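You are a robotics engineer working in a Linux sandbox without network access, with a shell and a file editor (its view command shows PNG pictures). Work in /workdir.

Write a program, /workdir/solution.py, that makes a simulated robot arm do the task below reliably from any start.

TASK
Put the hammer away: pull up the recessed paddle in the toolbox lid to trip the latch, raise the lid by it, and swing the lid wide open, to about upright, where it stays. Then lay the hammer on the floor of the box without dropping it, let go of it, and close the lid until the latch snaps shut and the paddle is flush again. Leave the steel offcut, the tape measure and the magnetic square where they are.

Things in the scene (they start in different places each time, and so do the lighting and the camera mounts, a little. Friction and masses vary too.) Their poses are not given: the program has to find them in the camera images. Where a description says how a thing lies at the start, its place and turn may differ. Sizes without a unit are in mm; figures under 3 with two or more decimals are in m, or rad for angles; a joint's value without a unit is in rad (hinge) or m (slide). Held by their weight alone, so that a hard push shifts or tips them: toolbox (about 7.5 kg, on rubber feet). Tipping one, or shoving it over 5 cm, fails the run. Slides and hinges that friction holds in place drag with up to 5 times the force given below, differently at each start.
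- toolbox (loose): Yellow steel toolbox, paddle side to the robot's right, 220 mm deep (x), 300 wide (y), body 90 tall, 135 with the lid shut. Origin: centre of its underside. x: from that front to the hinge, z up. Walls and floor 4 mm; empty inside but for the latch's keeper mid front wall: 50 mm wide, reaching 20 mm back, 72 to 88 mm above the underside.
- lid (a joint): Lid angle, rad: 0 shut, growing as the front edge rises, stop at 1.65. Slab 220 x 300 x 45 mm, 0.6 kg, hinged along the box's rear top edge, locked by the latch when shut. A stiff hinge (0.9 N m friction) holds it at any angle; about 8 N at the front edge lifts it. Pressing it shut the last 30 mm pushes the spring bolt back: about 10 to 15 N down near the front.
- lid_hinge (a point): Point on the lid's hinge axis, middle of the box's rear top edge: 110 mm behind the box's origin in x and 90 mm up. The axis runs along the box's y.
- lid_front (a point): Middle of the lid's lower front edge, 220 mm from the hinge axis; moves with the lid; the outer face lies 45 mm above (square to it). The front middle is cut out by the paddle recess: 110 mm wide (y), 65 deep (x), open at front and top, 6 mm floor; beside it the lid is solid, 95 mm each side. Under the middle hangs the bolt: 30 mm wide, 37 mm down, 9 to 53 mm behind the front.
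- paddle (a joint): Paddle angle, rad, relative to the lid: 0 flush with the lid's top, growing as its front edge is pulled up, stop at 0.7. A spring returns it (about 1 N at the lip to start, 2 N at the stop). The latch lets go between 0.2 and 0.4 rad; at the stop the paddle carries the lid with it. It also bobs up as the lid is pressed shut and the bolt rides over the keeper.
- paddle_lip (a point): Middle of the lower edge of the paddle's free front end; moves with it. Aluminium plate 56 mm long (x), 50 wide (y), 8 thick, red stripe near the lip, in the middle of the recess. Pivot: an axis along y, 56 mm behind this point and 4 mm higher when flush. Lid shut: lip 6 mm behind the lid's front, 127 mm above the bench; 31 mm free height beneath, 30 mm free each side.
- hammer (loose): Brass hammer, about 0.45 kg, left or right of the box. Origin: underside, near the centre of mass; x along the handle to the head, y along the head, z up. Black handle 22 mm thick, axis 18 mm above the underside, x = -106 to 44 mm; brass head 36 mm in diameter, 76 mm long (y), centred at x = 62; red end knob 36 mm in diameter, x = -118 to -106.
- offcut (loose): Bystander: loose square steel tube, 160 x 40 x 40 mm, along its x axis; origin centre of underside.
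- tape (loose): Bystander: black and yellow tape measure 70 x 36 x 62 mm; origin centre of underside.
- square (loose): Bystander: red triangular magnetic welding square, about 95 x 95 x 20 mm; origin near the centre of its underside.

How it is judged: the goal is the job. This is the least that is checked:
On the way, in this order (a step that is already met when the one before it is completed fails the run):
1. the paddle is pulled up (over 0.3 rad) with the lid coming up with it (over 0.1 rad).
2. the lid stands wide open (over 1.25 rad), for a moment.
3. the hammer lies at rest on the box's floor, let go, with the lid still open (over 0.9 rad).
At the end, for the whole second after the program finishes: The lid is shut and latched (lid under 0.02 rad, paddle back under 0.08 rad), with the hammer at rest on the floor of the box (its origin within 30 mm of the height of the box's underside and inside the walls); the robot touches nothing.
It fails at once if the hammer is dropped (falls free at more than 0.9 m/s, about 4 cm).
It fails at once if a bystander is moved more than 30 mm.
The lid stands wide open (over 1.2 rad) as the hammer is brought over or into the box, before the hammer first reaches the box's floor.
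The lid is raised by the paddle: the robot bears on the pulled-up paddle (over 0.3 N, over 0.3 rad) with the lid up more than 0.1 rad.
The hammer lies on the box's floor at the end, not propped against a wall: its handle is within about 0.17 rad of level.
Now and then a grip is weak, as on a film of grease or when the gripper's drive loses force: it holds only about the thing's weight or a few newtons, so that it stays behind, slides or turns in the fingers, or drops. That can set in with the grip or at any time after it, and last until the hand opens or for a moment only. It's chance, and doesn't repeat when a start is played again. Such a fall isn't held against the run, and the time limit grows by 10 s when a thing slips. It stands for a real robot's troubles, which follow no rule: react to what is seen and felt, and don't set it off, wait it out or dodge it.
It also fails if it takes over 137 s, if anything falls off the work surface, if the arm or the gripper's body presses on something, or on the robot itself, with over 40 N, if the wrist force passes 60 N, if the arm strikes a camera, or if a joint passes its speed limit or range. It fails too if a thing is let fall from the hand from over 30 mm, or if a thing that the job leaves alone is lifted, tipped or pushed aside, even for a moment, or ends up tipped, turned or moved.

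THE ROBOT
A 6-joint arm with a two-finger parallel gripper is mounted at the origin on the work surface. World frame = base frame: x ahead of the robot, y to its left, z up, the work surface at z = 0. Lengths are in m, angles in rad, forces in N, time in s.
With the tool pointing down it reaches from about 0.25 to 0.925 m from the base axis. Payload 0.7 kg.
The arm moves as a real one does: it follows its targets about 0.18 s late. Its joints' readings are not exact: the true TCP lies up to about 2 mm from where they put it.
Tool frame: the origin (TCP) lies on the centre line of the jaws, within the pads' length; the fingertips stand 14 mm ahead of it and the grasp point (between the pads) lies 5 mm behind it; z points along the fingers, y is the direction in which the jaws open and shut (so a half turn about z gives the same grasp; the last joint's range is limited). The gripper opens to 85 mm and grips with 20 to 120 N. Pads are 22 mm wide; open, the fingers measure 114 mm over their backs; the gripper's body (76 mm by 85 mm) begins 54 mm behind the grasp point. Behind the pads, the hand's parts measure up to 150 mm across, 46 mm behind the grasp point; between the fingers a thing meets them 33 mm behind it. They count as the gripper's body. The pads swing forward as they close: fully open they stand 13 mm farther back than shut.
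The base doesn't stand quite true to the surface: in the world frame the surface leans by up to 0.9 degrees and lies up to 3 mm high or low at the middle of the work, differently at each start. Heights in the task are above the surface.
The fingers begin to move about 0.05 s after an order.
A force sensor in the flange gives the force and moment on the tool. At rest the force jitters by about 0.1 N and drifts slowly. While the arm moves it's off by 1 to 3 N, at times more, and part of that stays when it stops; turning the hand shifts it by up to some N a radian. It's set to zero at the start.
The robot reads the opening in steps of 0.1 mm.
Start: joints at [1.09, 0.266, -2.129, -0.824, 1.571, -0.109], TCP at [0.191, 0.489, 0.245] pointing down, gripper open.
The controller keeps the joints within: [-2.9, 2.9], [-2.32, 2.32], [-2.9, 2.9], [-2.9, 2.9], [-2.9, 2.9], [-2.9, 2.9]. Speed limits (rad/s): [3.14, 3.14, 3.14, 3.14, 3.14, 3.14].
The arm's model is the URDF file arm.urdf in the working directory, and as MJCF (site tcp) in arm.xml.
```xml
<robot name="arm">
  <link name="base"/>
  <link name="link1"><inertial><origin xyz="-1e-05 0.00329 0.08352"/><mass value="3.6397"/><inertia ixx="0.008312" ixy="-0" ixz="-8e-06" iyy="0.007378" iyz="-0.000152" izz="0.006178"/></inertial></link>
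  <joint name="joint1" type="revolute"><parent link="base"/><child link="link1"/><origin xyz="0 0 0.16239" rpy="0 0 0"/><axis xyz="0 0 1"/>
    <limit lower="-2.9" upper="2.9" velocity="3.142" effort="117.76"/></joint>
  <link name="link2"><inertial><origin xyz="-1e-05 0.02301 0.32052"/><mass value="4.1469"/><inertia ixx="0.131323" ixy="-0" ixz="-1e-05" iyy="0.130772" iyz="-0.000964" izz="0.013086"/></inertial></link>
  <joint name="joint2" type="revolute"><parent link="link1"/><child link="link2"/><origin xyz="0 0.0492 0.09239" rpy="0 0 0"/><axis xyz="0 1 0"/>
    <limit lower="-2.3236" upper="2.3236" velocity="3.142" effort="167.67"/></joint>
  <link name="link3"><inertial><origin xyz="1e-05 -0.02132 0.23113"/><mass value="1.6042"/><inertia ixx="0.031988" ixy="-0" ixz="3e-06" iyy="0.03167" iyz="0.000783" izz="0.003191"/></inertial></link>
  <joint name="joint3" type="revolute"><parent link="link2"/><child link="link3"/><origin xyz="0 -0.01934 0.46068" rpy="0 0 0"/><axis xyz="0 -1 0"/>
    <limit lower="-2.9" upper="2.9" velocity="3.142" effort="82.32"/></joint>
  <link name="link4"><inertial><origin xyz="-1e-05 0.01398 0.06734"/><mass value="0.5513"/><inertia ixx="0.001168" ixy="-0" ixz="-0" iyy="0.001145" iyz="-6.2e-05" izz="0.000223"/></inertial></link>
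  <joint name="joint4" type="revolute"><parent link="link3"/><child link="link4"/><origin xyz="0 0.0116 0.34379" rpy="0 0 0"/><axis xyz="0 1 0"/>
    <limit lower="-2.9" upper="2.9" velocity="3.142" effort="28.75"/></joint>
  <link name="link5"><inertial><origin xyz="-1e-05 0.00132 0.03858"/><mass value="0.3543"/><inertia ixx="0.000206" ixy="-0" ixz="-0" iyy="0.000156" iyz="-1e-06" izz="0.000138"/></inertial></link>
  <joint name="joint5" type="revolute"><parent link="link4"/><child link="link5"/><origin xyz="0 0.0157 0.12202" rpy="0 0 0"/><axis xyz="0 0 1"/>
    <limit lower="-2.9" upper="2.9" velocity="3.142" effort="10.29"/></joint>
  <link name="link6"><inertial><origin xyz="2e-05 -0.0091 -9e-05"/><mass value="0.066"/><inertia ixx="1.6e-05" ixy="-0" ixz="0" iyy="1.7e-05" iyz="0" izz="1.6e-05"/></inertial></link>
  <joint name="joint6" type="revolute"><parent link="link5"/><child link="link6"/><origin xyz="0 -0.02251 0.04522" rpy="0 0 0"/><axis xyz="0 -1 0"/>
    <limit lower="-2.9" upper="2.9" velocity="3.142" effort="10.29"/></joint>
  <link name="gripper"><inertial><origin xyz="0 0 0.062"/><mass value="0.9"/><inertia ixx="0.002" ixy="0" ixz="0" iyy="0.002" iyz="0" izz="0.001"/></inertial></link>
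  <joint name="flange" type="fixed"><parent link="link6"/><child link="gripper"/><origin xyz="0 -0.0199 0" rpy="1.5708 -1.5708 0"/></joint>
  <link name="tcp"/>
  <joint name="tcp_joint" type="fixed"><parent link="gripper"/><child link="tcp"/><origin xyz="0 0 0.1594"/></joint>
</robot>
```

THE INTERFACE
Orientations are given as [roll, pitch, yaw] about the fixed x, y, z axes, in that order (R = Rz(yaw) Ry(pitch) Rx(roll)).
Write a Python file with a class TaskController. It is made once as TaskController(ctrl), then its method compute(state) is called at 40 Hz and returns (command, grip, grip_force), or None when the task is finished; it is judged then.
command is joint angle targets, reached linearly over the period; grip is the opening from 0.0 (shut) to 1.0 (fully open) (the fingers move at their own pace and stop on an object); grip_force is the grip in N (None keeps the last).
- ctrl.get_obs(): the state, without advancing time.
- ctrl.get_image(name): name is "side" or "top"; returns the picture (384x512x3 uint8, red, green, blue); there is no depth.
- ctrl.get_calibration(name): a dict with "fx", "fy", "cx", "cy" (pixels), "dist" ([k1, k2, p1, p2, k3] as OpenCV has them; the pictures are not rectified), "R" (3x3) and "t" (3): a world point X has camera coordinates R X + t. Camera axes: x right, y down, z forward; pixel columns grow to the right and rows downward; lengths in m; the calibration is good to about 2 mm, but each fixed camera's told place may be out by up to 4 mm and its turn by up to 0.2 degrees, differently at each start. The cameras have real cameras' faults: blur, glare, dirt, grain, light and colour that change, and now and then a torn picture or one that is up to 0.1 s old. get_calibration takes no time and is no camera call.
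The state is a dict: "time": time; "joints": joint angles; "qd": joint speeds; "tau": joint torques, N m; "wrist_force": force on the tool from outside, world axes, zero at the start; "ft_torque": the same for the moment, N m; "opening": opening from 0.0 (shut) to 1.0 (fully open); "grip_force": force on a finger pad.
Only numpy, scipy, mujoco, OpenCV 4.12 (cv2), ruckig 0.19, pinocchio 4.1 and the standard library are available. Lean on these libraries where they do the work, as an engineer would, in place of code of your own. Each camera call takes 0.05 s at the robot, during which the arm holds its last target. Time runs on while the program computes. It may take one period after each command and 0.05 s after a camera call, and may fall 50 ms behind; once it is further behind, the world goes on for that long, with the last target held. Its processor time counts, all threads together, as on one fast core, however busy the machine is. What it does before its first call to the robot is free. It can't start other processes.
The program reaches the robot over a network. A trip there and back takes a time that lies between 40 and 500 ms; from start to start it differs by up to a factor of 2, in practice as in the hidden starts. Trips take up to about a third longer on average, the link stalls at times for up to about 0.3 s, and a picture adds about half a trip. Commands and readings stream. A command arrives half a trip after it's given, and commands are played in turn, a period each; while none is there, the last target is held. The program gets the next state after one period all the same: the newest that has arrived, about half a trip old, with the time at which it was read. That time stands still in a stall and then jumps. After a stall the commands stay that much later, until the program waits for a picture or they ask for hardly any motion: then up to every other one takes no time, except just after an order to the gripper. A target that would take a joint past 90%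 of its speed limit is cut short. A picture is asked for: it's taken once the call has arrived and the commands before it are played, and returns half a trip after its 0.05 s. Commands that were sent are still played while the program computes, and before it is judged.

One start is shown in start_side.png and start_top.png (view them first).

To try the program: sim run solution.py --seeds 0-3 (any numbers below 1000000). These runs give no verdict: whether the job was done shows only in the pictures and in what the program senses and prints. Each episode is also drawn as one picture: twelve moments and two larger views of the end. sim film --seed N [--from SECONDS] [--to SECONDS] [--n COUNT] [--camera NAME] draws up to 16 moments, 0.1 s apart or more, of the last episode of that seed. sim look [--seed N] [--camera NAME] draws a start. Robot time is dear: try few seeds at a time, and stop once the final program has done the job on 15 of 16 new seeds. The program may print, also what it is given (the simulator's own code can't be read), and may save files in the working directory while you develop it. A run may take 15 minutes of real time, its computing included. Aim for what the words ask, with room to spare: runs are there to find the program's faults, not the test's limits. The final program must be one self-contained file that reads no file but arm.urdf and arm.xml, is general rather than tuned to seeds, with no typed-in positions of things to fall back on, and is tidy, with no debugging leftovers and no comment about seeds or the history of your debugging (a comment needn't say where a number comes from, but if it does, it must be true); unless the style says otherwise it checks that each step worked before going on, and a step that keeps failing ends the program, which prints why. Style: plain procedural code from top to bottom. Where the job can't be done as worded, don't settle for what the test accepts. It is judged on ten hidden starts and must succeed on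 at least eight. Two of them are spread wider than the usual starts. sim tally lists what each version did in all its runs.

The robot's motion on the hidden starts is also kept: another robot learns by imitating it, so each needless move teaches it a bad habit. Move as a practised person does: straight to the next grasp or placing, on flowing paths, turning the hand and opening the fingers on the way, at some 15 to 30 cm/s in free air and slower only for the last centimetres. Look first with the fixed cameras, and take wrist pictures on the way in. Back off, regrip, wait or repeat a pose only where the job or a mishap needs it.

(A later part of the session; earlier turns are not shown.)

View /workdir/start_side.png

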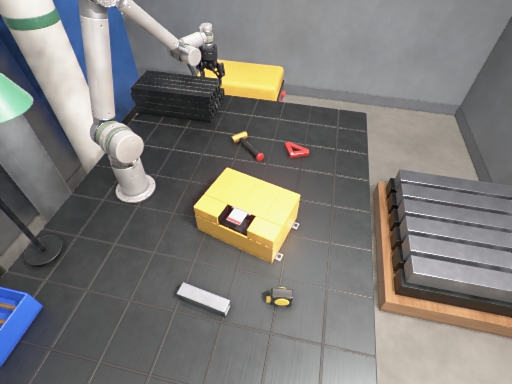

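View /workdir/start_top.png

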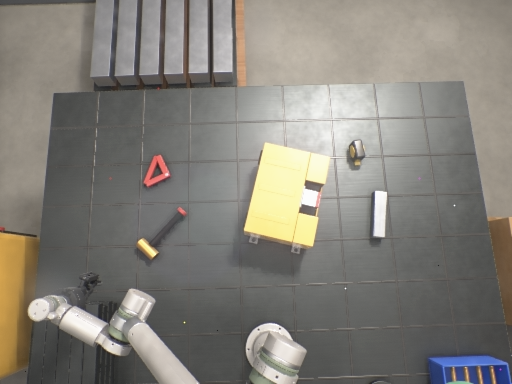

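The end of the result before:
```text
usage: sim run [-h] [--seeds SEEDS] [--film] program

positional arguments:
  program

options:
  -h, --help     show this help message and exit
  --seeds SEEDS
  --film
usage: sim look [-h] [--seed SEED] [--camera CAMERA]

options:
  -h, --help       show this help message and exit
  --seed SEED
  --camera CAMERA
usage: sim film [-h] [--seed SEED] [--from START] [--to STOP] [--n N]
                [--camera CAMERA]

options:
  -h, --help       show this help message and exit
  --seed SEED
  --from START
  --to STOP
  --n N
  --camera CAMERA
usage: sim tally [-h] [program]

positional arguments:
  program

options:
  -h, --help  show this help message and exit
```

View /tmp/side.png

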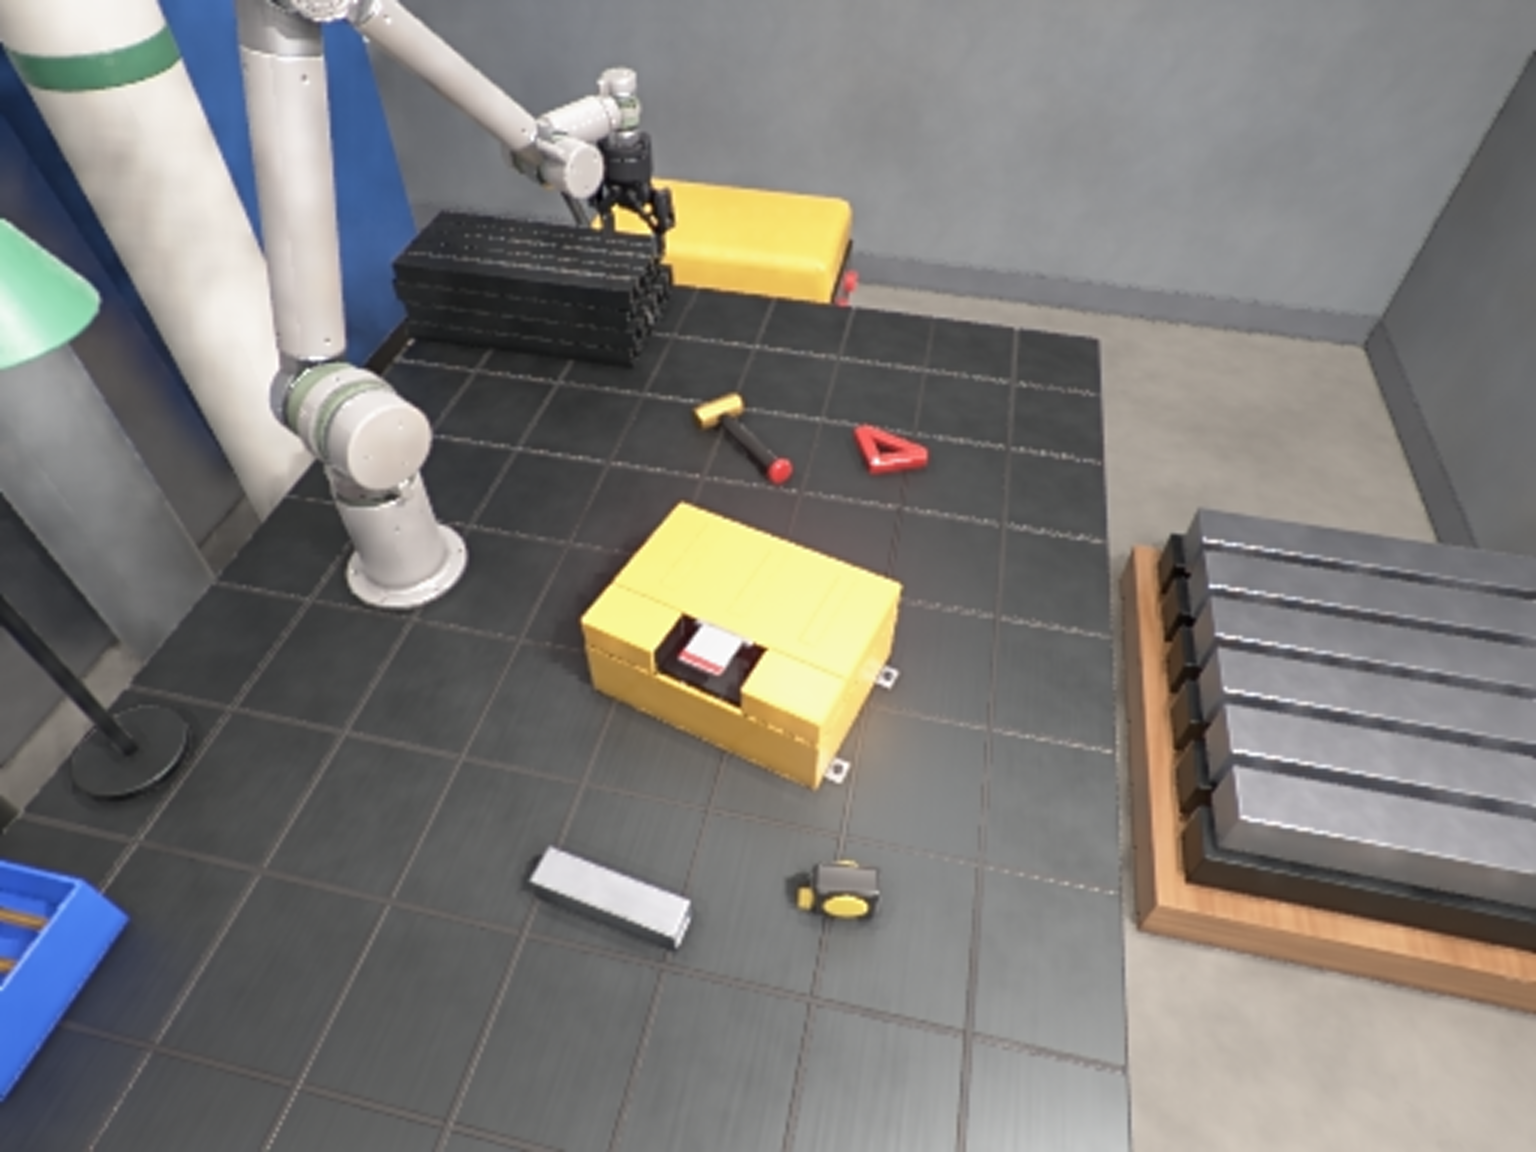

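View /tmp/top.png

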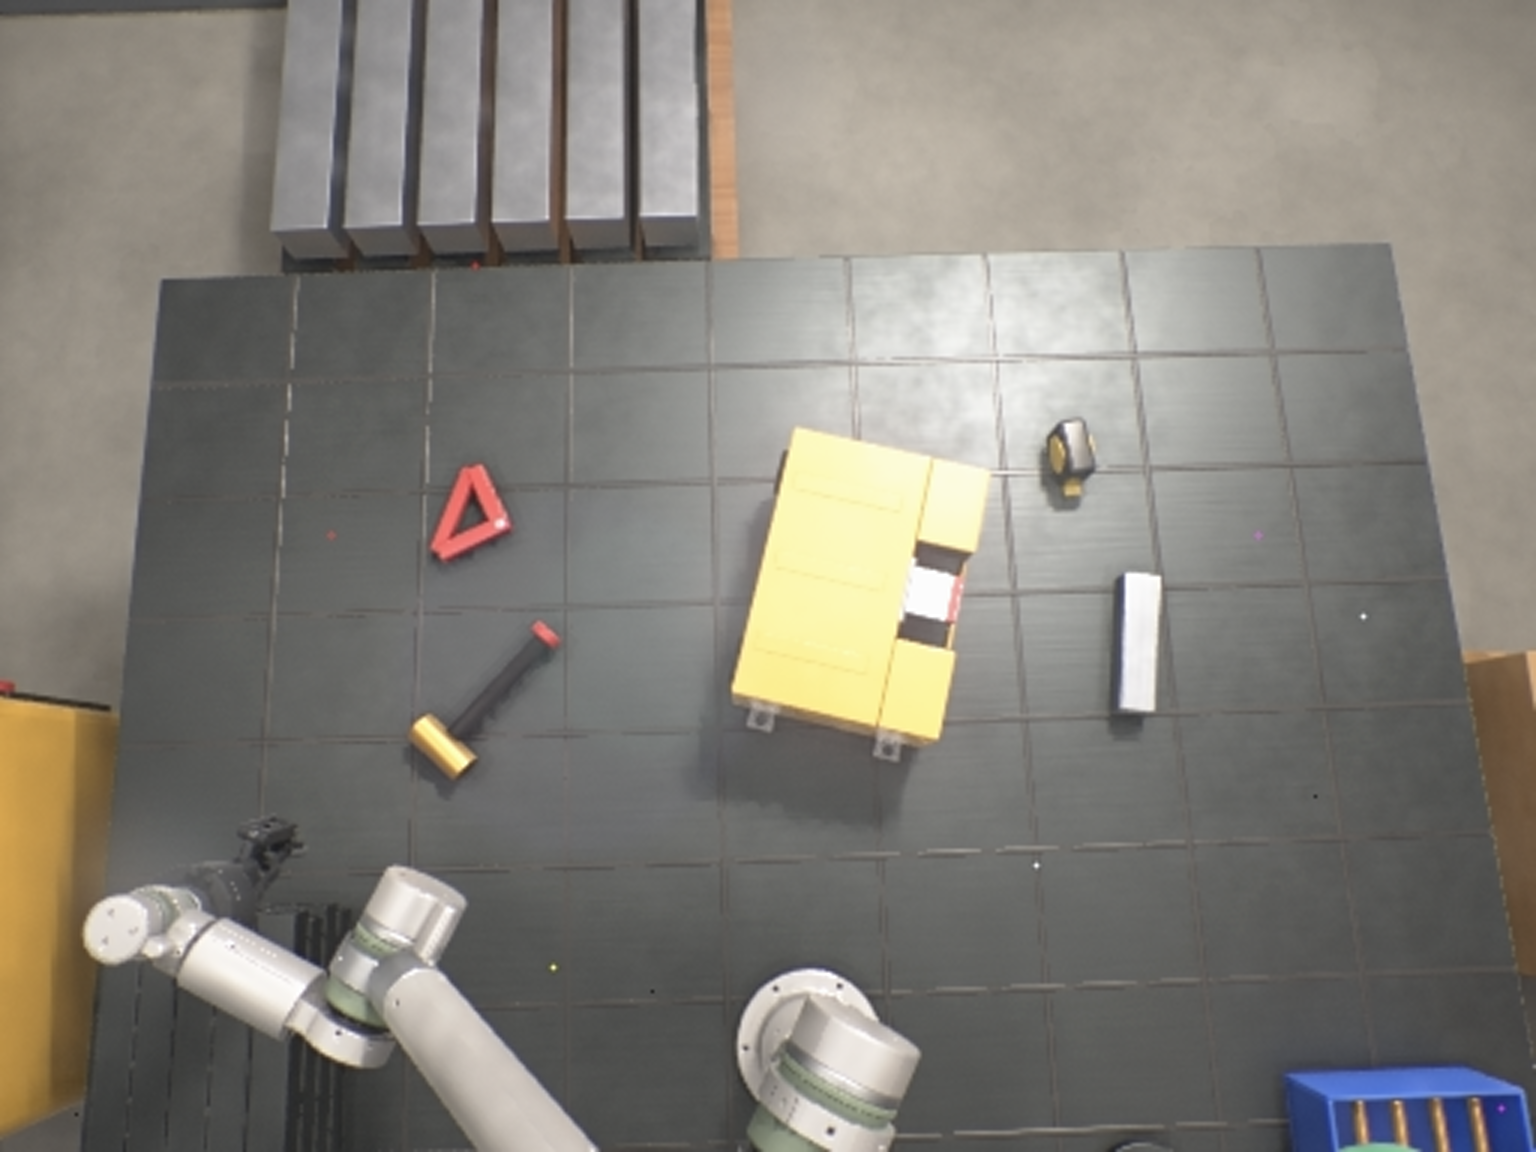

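```bash
cd /workdir; mkdir -p dev data; cat > dev/cap.py <<'E'
import numpy as np, pickle, os, time
class TaskController:
    def __init__(s, ctrl):
        s.c=ctrl
    def compute(s, st):
        c=s.c; d={'st':st}
        for n in ['top','side']:
            d[n]=[c.get_image(n) for _ in range(2)]; d['cal_'+n]=c.get_calibration(n)
        d['st2']=c.get_obs()
        k=len(os.listdir('/workdir/data'))
        fn=f'/workdir/data/cap_{time.time_ns()}.pkl'
        pickle.dump(d,open(fn,'wb'))
        print(fn, st['time'], d['st2']['time'])
        return None
E
time sim run dev/cap.py --seeds 0-15; ls data pics
```

```text
seed 0: ran (3.51 s)
  peaks (forces smoothed over 0.04 s; joint_speed as a share of its limit): {'wrist_N': 0.02, 'joint_speed': 0.0}
  printed:
    /workdir/data/cap_1799215893979772352.pkl 0.0 2.0417
seed 1: ran (2.95 s)
  peaks (forces smoothed over 0.04 s; joint_speed as a share of its limit): {'wrist_N': 0.02, 'joint_speed': 0.0}
  printed:
    /workdir/data/cap_1799215893747639906.pkl 0.0 1.5333
seed 2: ran (3.17 s)
  peaks (forces smoothed over 0.04 s; joint_speed as a share of its limit): {'wrist_N': 0.02, 'joint_speed': 0.0}
  printed:
    /workdir/data/cap_1799215893660791871.pkl 0.0 1.7333
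seed 3: ran (3.55 s)
  peaks (forces smoothed over 0.04 s; joint_speed as a share of its limit): {'wrist_N': 0.02, 'joint_speed': 0.0}
  printed:
    /workdir/data/cap_1799215893858283219.pkl 0.0 2.0833
seed 4: ran (4.21 s)
  peaks (forces smoothed over 0.04 s; joint_speed as a share of its limit): {'wrist_N': 0.02, 'joint_speed': 0.0}
  printed:
    /workdir/data/cap_1799215907357624775.pkl 0.0 2.6833
seed 5: ran (3.48 s)
  peaks (forces smoothed over 0.04 s; joint_speed as a share of its limit): {'wrist_N': 0.03, 'joint_speed': 0.0}
  printed:
    /workdir/data/cap_1799215907260744431.pkl 0.0 2.0083
seed 6: ran (3.81 s)
  peaks (forces smoothed over 0.04 s; joint_speed as a share of its limit): {'wrist_N': 0.03, 'joint_speed': 0.0}
  printed:
    /workdir/data/cap_1799215907031245394.pkl 0.0 2.3167
seed 7: ran (3.26 s)
  peaks (forces smoothed over 0.04 s; joint_speed as a share of its limit): {'wrist_N': 0.03, 'joint_speed': 0.0}
  printed:
    /workdir/data/cap_1799215908270052210.pkl 0.0 1.8167
seed 8: ran (3.05 s)
  peaks (forces smoothed over 0.04 s; joint_speed as a share of its limit): {'wrist_N': 0.02, 'joint_speed': 0.0}
  printed:
    /workdir/data/cap_1799215919010060500.pkl 0.0 1.625
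seed 9: ran (3.33 s)
  peaks (forces smoothed over 0.04 s; joint_speed as a share of its limit): {'wrist_N': 0.02, 'joint_speed': 0.0}
  printed:
    /workdir/data/cap_1799215919335455241.pkl 0.0 1.875
seed 10: ran (3.63 s)
  peaks (forces smoothed over 0.04 s; joint_speed as a share of its limit): {'wrist_N': 0.01, 'joint_speed': 0.0}
  printed:
    /workdir/data/cap_1799215920969277554.pkl 0.0 2.15
seed 11: ran (3.74 s)
  peaks (forces smoothed over 0.04 s; joint_speed as a share of its limit): {'wrist_N': 0.02, 'joint_speed': 0.0}
  printed:
    /workdir/data/cap_1799215920883538119.pkl 0.0 2.2583
seed 12: ran (4.18 s)
  peaks (forces smoothed over 0.04 s; joint_speed as a share of its limit): {'wrist_N': 0.02, 'joint_speed': 0.0}
  printed:
    /workdir/data/cap_1799215933124002559.pkl 0.0 2.6583
seed 13: ran (3.09 s)
  peaks (forces smoothed over 0.04 s; joint_speed as a share of its limit): {'wrist_N': 0.03, 'joint_speed': 0.0}
  printed:
    /workdir/data/cap_1799215931561697682.pkl 0.0 1.6583
seed 14: ran (2.94 s)
  peaks (forces smoothed over 0.04 s; joint_speed as a share of its limit): {'wrist_N': 0.01, 'joint_speed': 0.0}
  printed:
    /workdir/data/cap_1799215932339925356.pkl 0.0 1.525
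seed 15: ran (3.8 s)
  peaks (forces smoothed over 0.04 s; joint_speed as a share of its limit): {'wrist_N': 0.04, 'joint_speed': 0.0}
  printed:
    /workdir/data/cap_1799215934707493675.pkl 0.0 2.3083
16 run
data:
cap_1799215893660791871.pkl
cap_1799215893747639906.pkl
cap_1799215893858283219.pkl
cap_1799215893979772352.pkl
cap_1799215907031245394.pkl
cap_1799215907260744431.pkl
cap_1799215907357624775.pkl
cap_1799215908270052210.pkl
cap_1799215919010060500.pkl
cap_1799215919335455241.pkl
cap_1799215920883538119.pkl
cap_1799215920969277554.pkl
cap_1799215931561697682.pkl
cap_1799215932339925356.pkl
cap_1799215933124002559.pkl
cap_1799215934707493675.pkl

pics:

real	0m54.367s
user	0m0.061s
sys	0m0.024s
```

```bash
cd /workdir/data; i=0; for t in 893979772352 893747639906 893660791871 893858283219 907357624775 907260744431 907031245394 908270052210 919010060500 919335455241 920969277554 920883538119 933124002559 931561697682 932339925356 934707493675; do mv cap_1799215$t.pkl s$i.pkl; i=$((i+1)); done; cd ..; python -c "
import pickle,cv2,numpy as np
np.set_printoptions(precision=4,suppress=True)
D=[pickle.load(open(f'data/s{i}.pkl','rb')) for i in range(16)]
print(D[0]['st'])
for n in ['top','side']:
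    for d in D[:4]:
        c=d['cal_'+n]; print(n,c['fx'],c['fy'],c['cx'],c['cy'],c['dist'],-np.array(c['R']).T@c['t'],np.array(c['R'])[2])
    m=np.vstack([np.hstack([D[4*r+k][n][0] for k in range(4)]) for r in range(4)])
    cv2.imwrite(f'/tmp/m_{n}.png',m[...,::-1])
"
```

View /tmp/m_top.png

View /tmp/m_side.png

```text
{'time': 0.0, 'joints': array([ 1.0899,  0.2662, -2.129 , -0.8231,  1.5708, -0.1091]), 'qd': array([ 0.0005, -0.0004, -0.0013, -0.0004, -0.0009,  0.    ]), 'tau': array([ -0.0312, -16.8928,  11.2668,  -2.525 ,  -0.0075,   0.007 ]), 'wrist_force': array([0., 0., 0.]), 'ft_torque': array([-0.    , -0.0004,  0.0002]), 'grip_force': 0.0, 'opening': 0.9995550351288056}
top 347.288 346.856 252.36399999999998 193.084 [-0.0552  0.0623 -0.0002  0.0015 -0.0211] [0.2587 0.0153 1.2306] [ 0.2216  0.0094 -0.9751]
top 347.288 346.856 252.36399999999998 193.084 [-0.0552  0.0623 -0.0002  0.0015 -0.0211] [0.2753 0.0465 1.2144] [ 0.216 -0.026 -0.976]
top 347.288 346.856 252.36399999999998 193.084 [-0.0552  0.0623 -0.0002  0.0015 -0.0211] [0.2531 0.0052 1.2089] [ 0.225   0.0403 -0.9735]
top 347.288 346.856 252.36399999999998 193.084 [-0.0552  0.0623 -0.0002  0.0015 -0.0211] [0.267  0.0088 1.2377] [ 0.1961  0.0115 -0.9805]
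side 313.44800000000004 313.03200000000004 255.484 190.44400000000002 [-0.0513  0.063  -0.0003  0.0013 -0.0217] [ 0.6343 -0.7689  0.9359] [-0.1001  0.6863 -0.7204]
side 313.44800000000004 313.03200000000004 255.484 190.44400000000002 [-0.0513  0.063  -0.0003  0.0013 -0.0217] [ 0.662  -0.7627  0.9343] [-0.137   0.6882 -0.7125]
side 313.44800000000004 313.03200000000004 255.484 190.44400000000002 [-0.0513  0.063  -0.0003  0.0013 -0.0217] [ 0.6324 -0.7635  0.9348] [-0.1004  0.7007 -0.7064]
side 313.44800000000004 313.03200000000004 255.484 190.44400000000002 [-0.0513  0.063  -0.0003  0.0013 -0.0217] [ 0.6376 -0.7565  0.9279] [-0.1106  0.6891 -0.7162]
```

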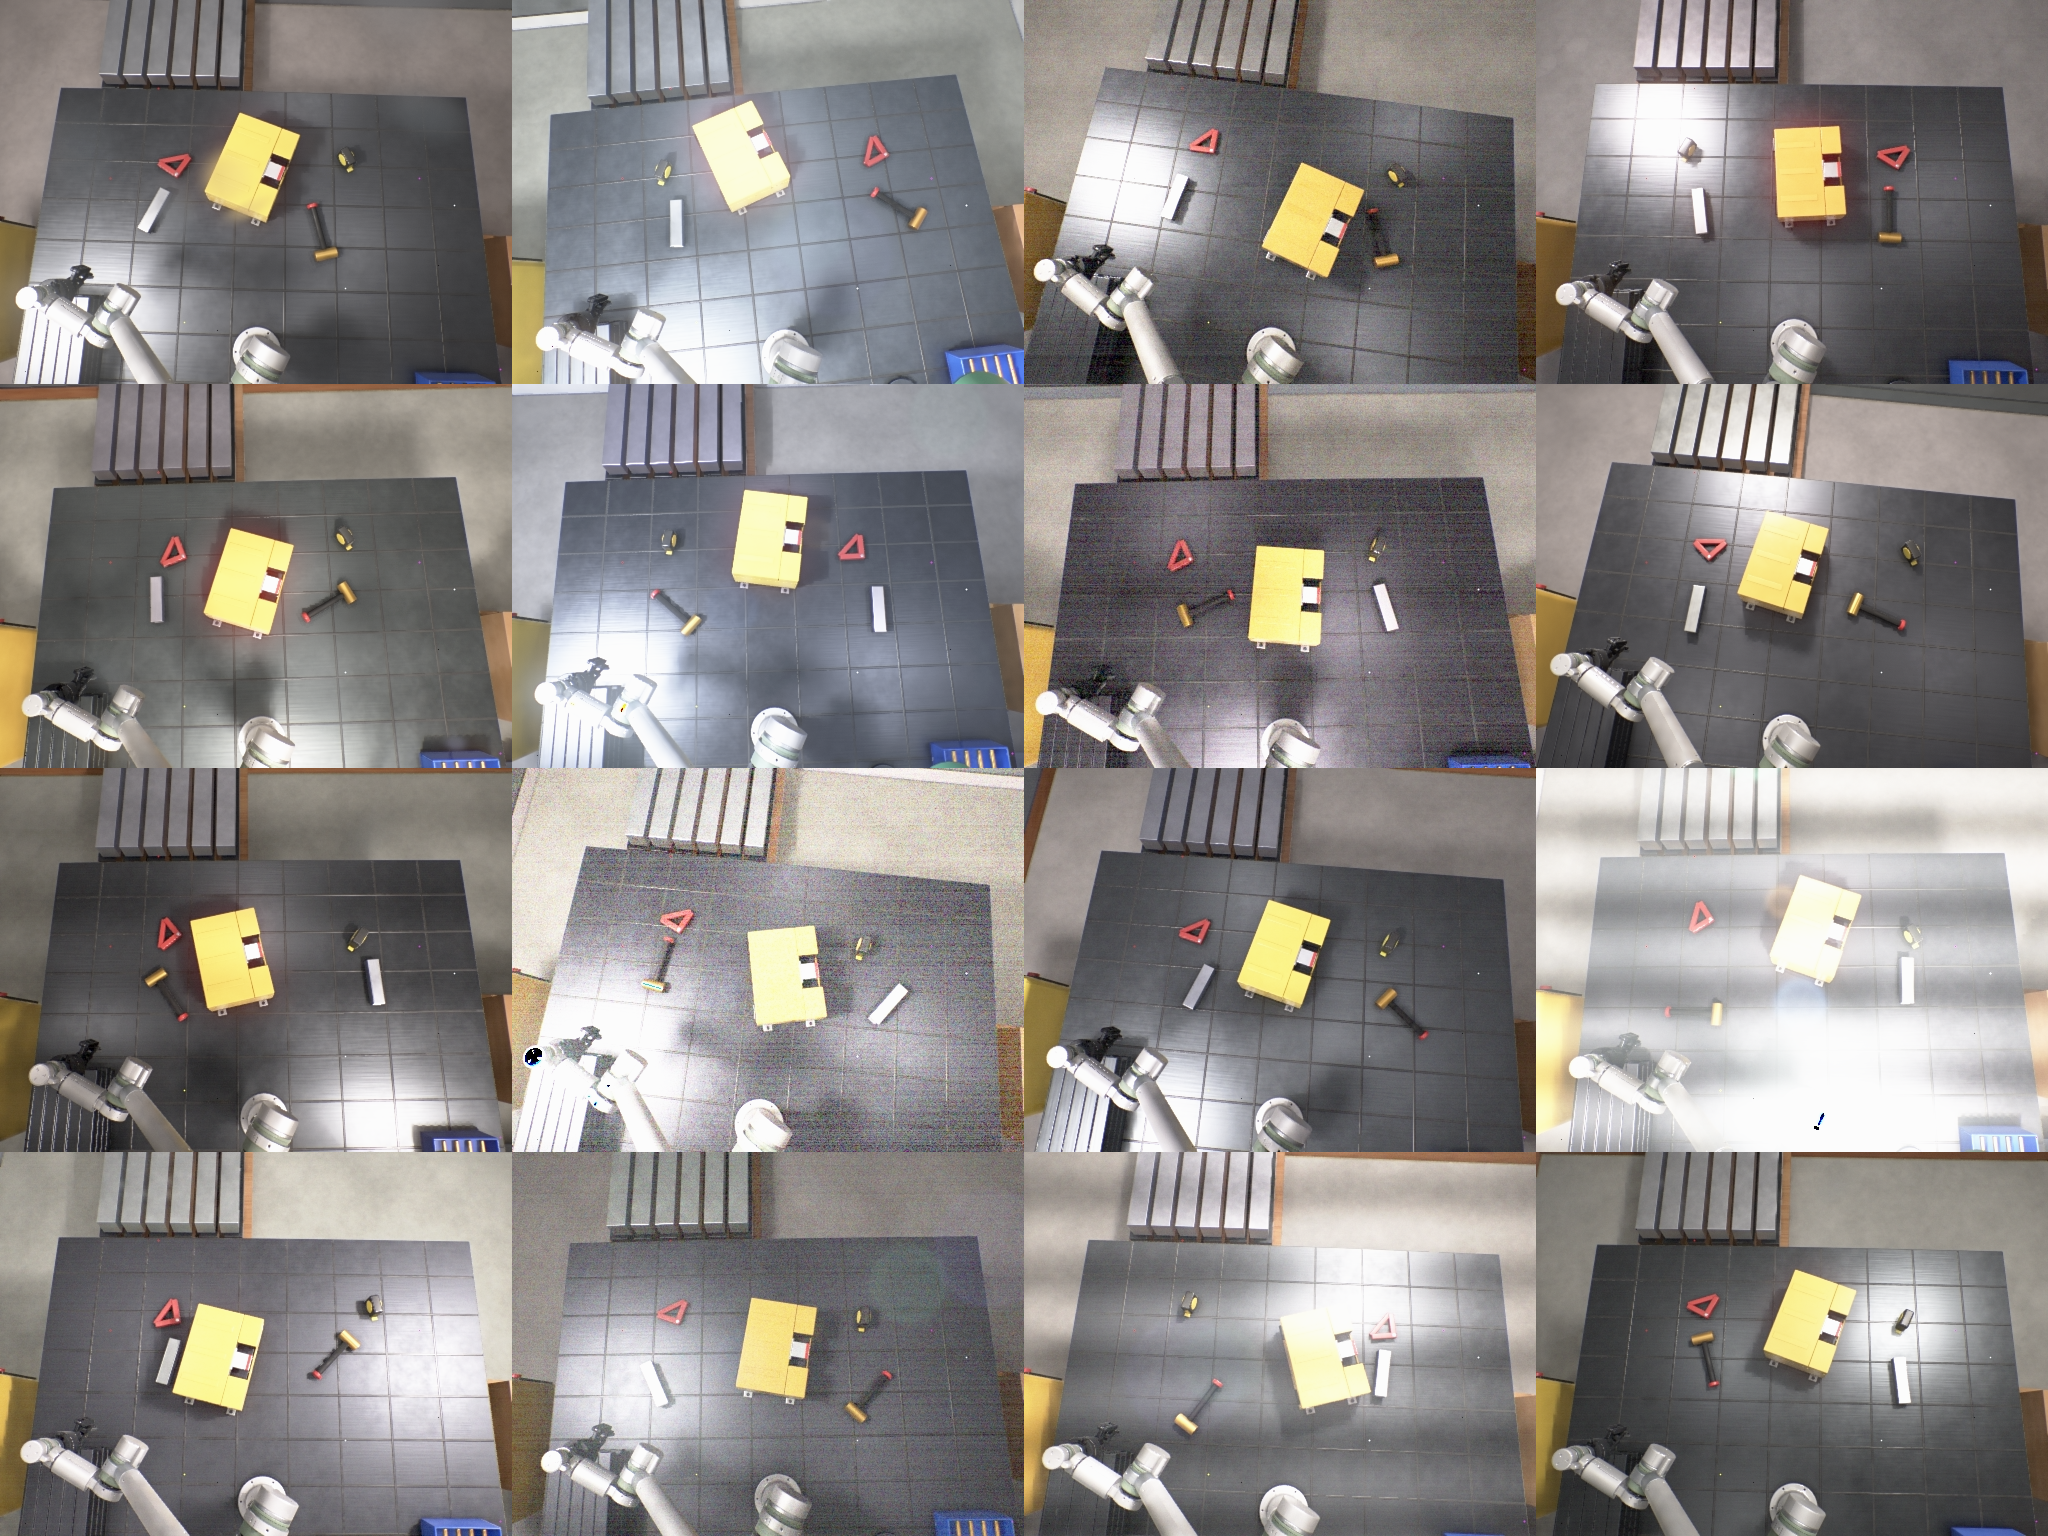

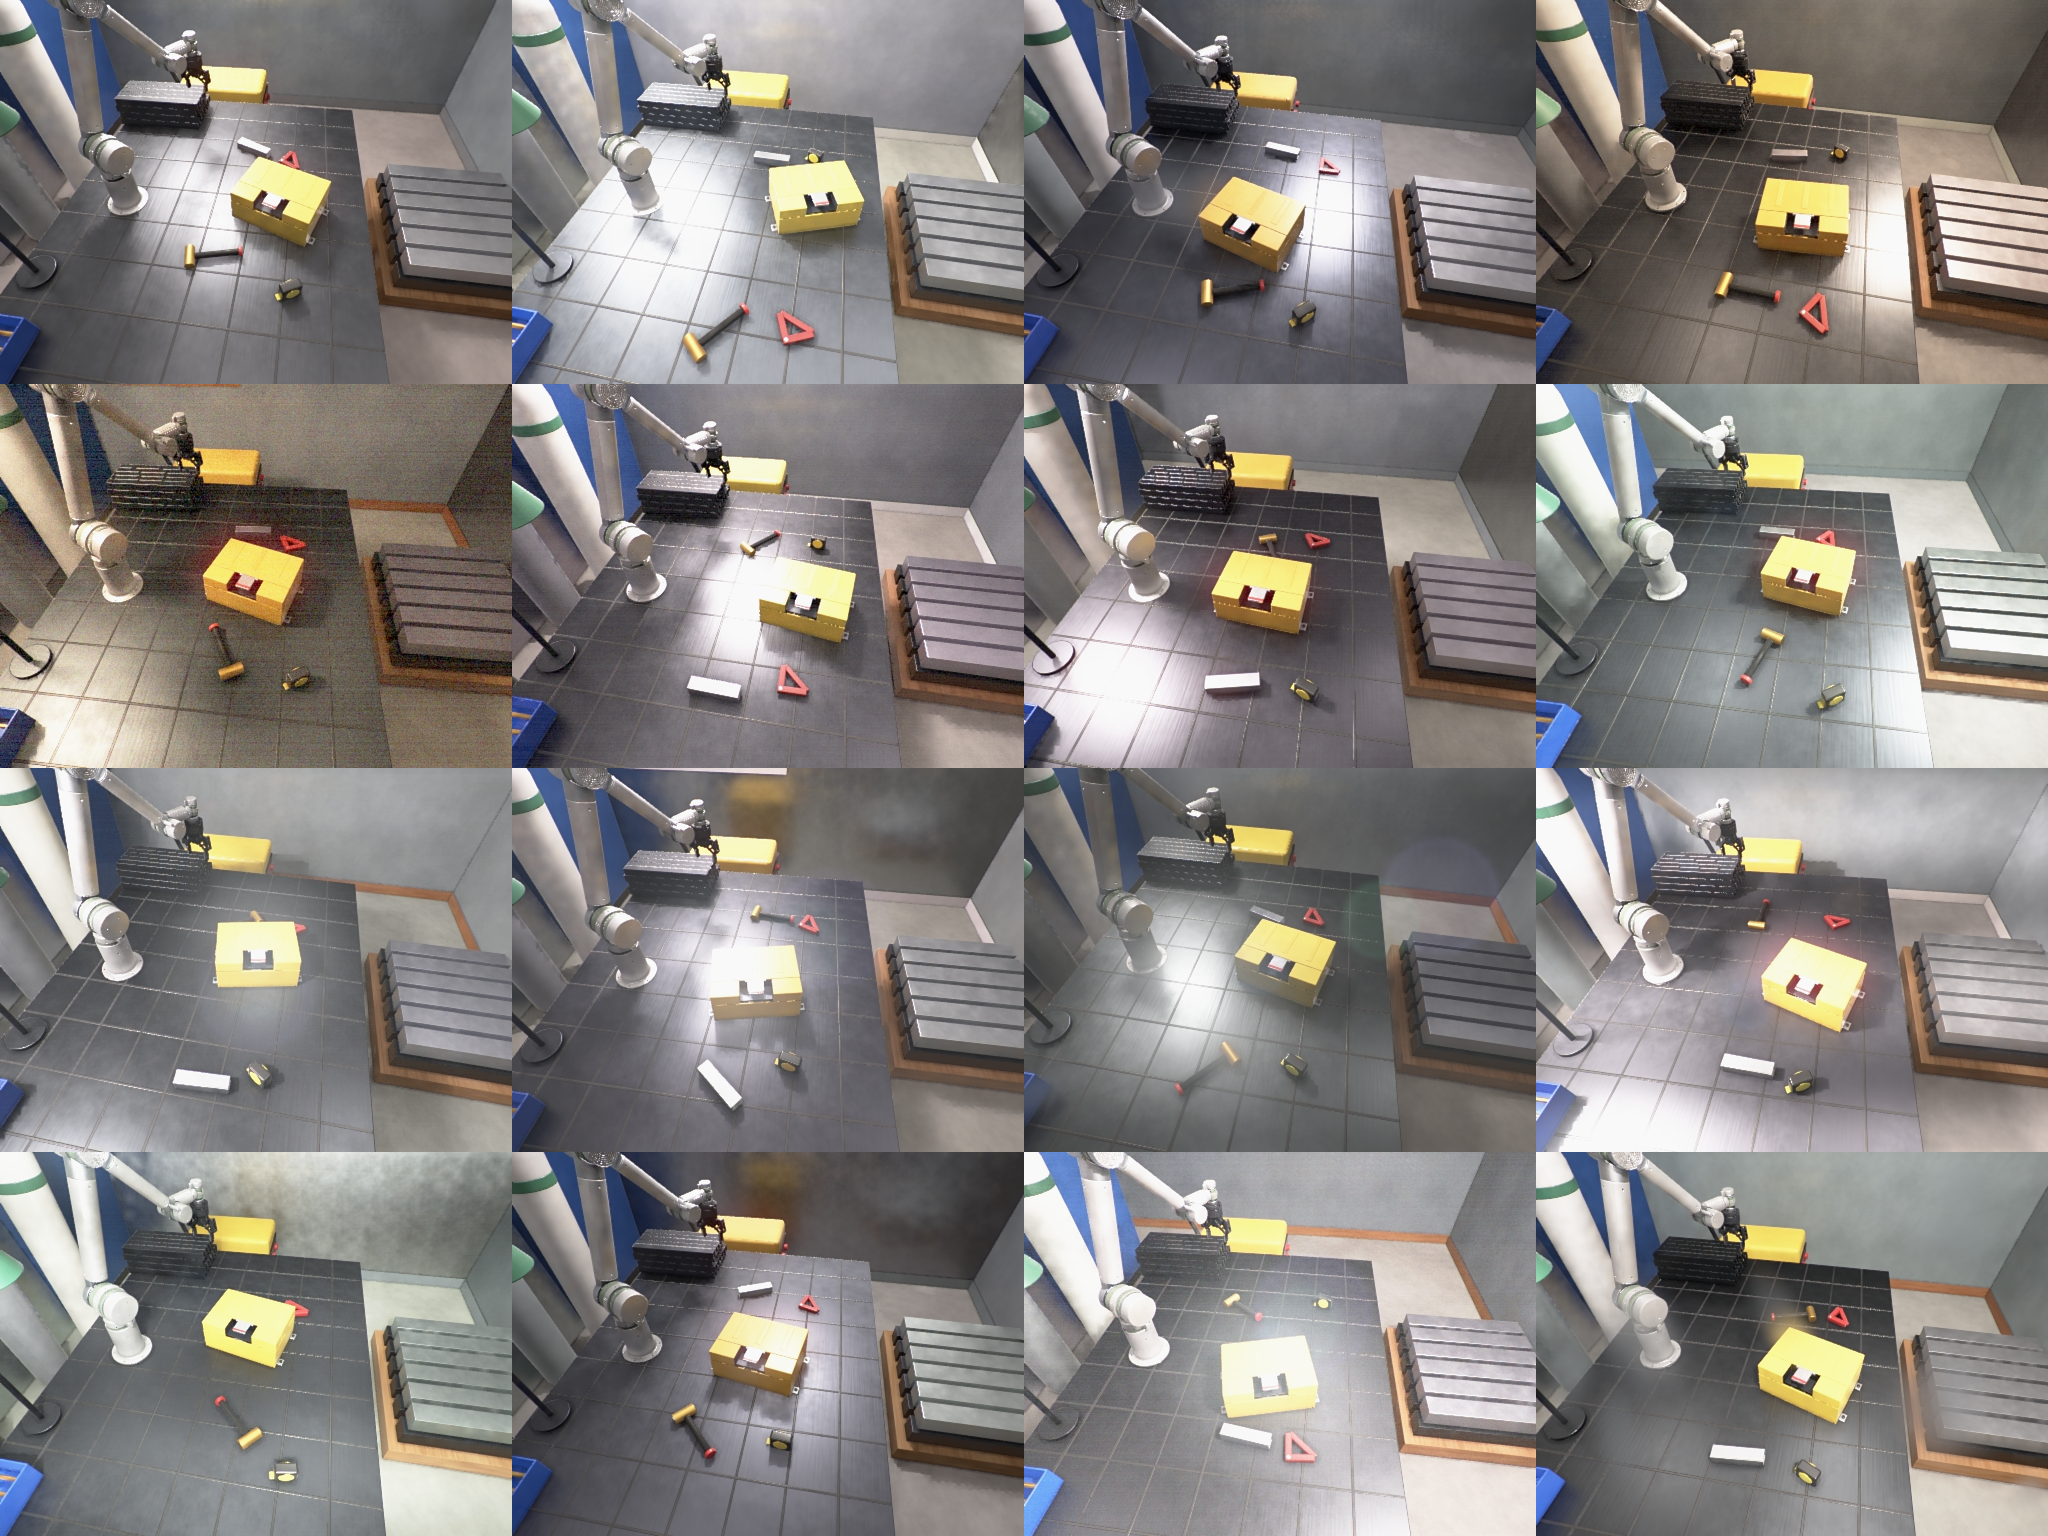

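```bash
cd /workdir; cat > dev/v1.py <<'E'
import pickle,cv2,numpy as np
D=[pickle.load(open(f'data/s{i}.pkl','rb')) for i in range(16)]
rows=[]
for s,n in [(11,'top'),(14,'top'),(9,'top'),(6,'top'),(14,'side'),(4,'side')]:
    im=D[s][n][0][80:300,110:430].astype(np.float32) if n=='top' else D[s][n][0][110:330,110:430].astype(np.float32)
    R,G,B=im.transpose(2,0,1)
    y=np.clip(60+2*(G-B),0,255); r=np.clip(60+2*(R-G),0,255)
    rows.append(np.hstack([im,np.dstack([y]*3),np.dstack([r]*3)]))
m=np.vstack(rows).astype(np.uint8)
cv2.imwrite('/tmp/a.png',cv2.resize(m[:660,:,::-1],None,fx=2,fy=2,interpolation=cv2.INTER_NEAREST))
cv2.imwrite('/tmp/b.png',cv2.resize(m[660:,:,::-1],None,fx=2,fy=2,interpolation=cv2.INTER_NEAREST))
E
python dev/v1.py
```

View /tmp/a.png

View /tmp/b.png

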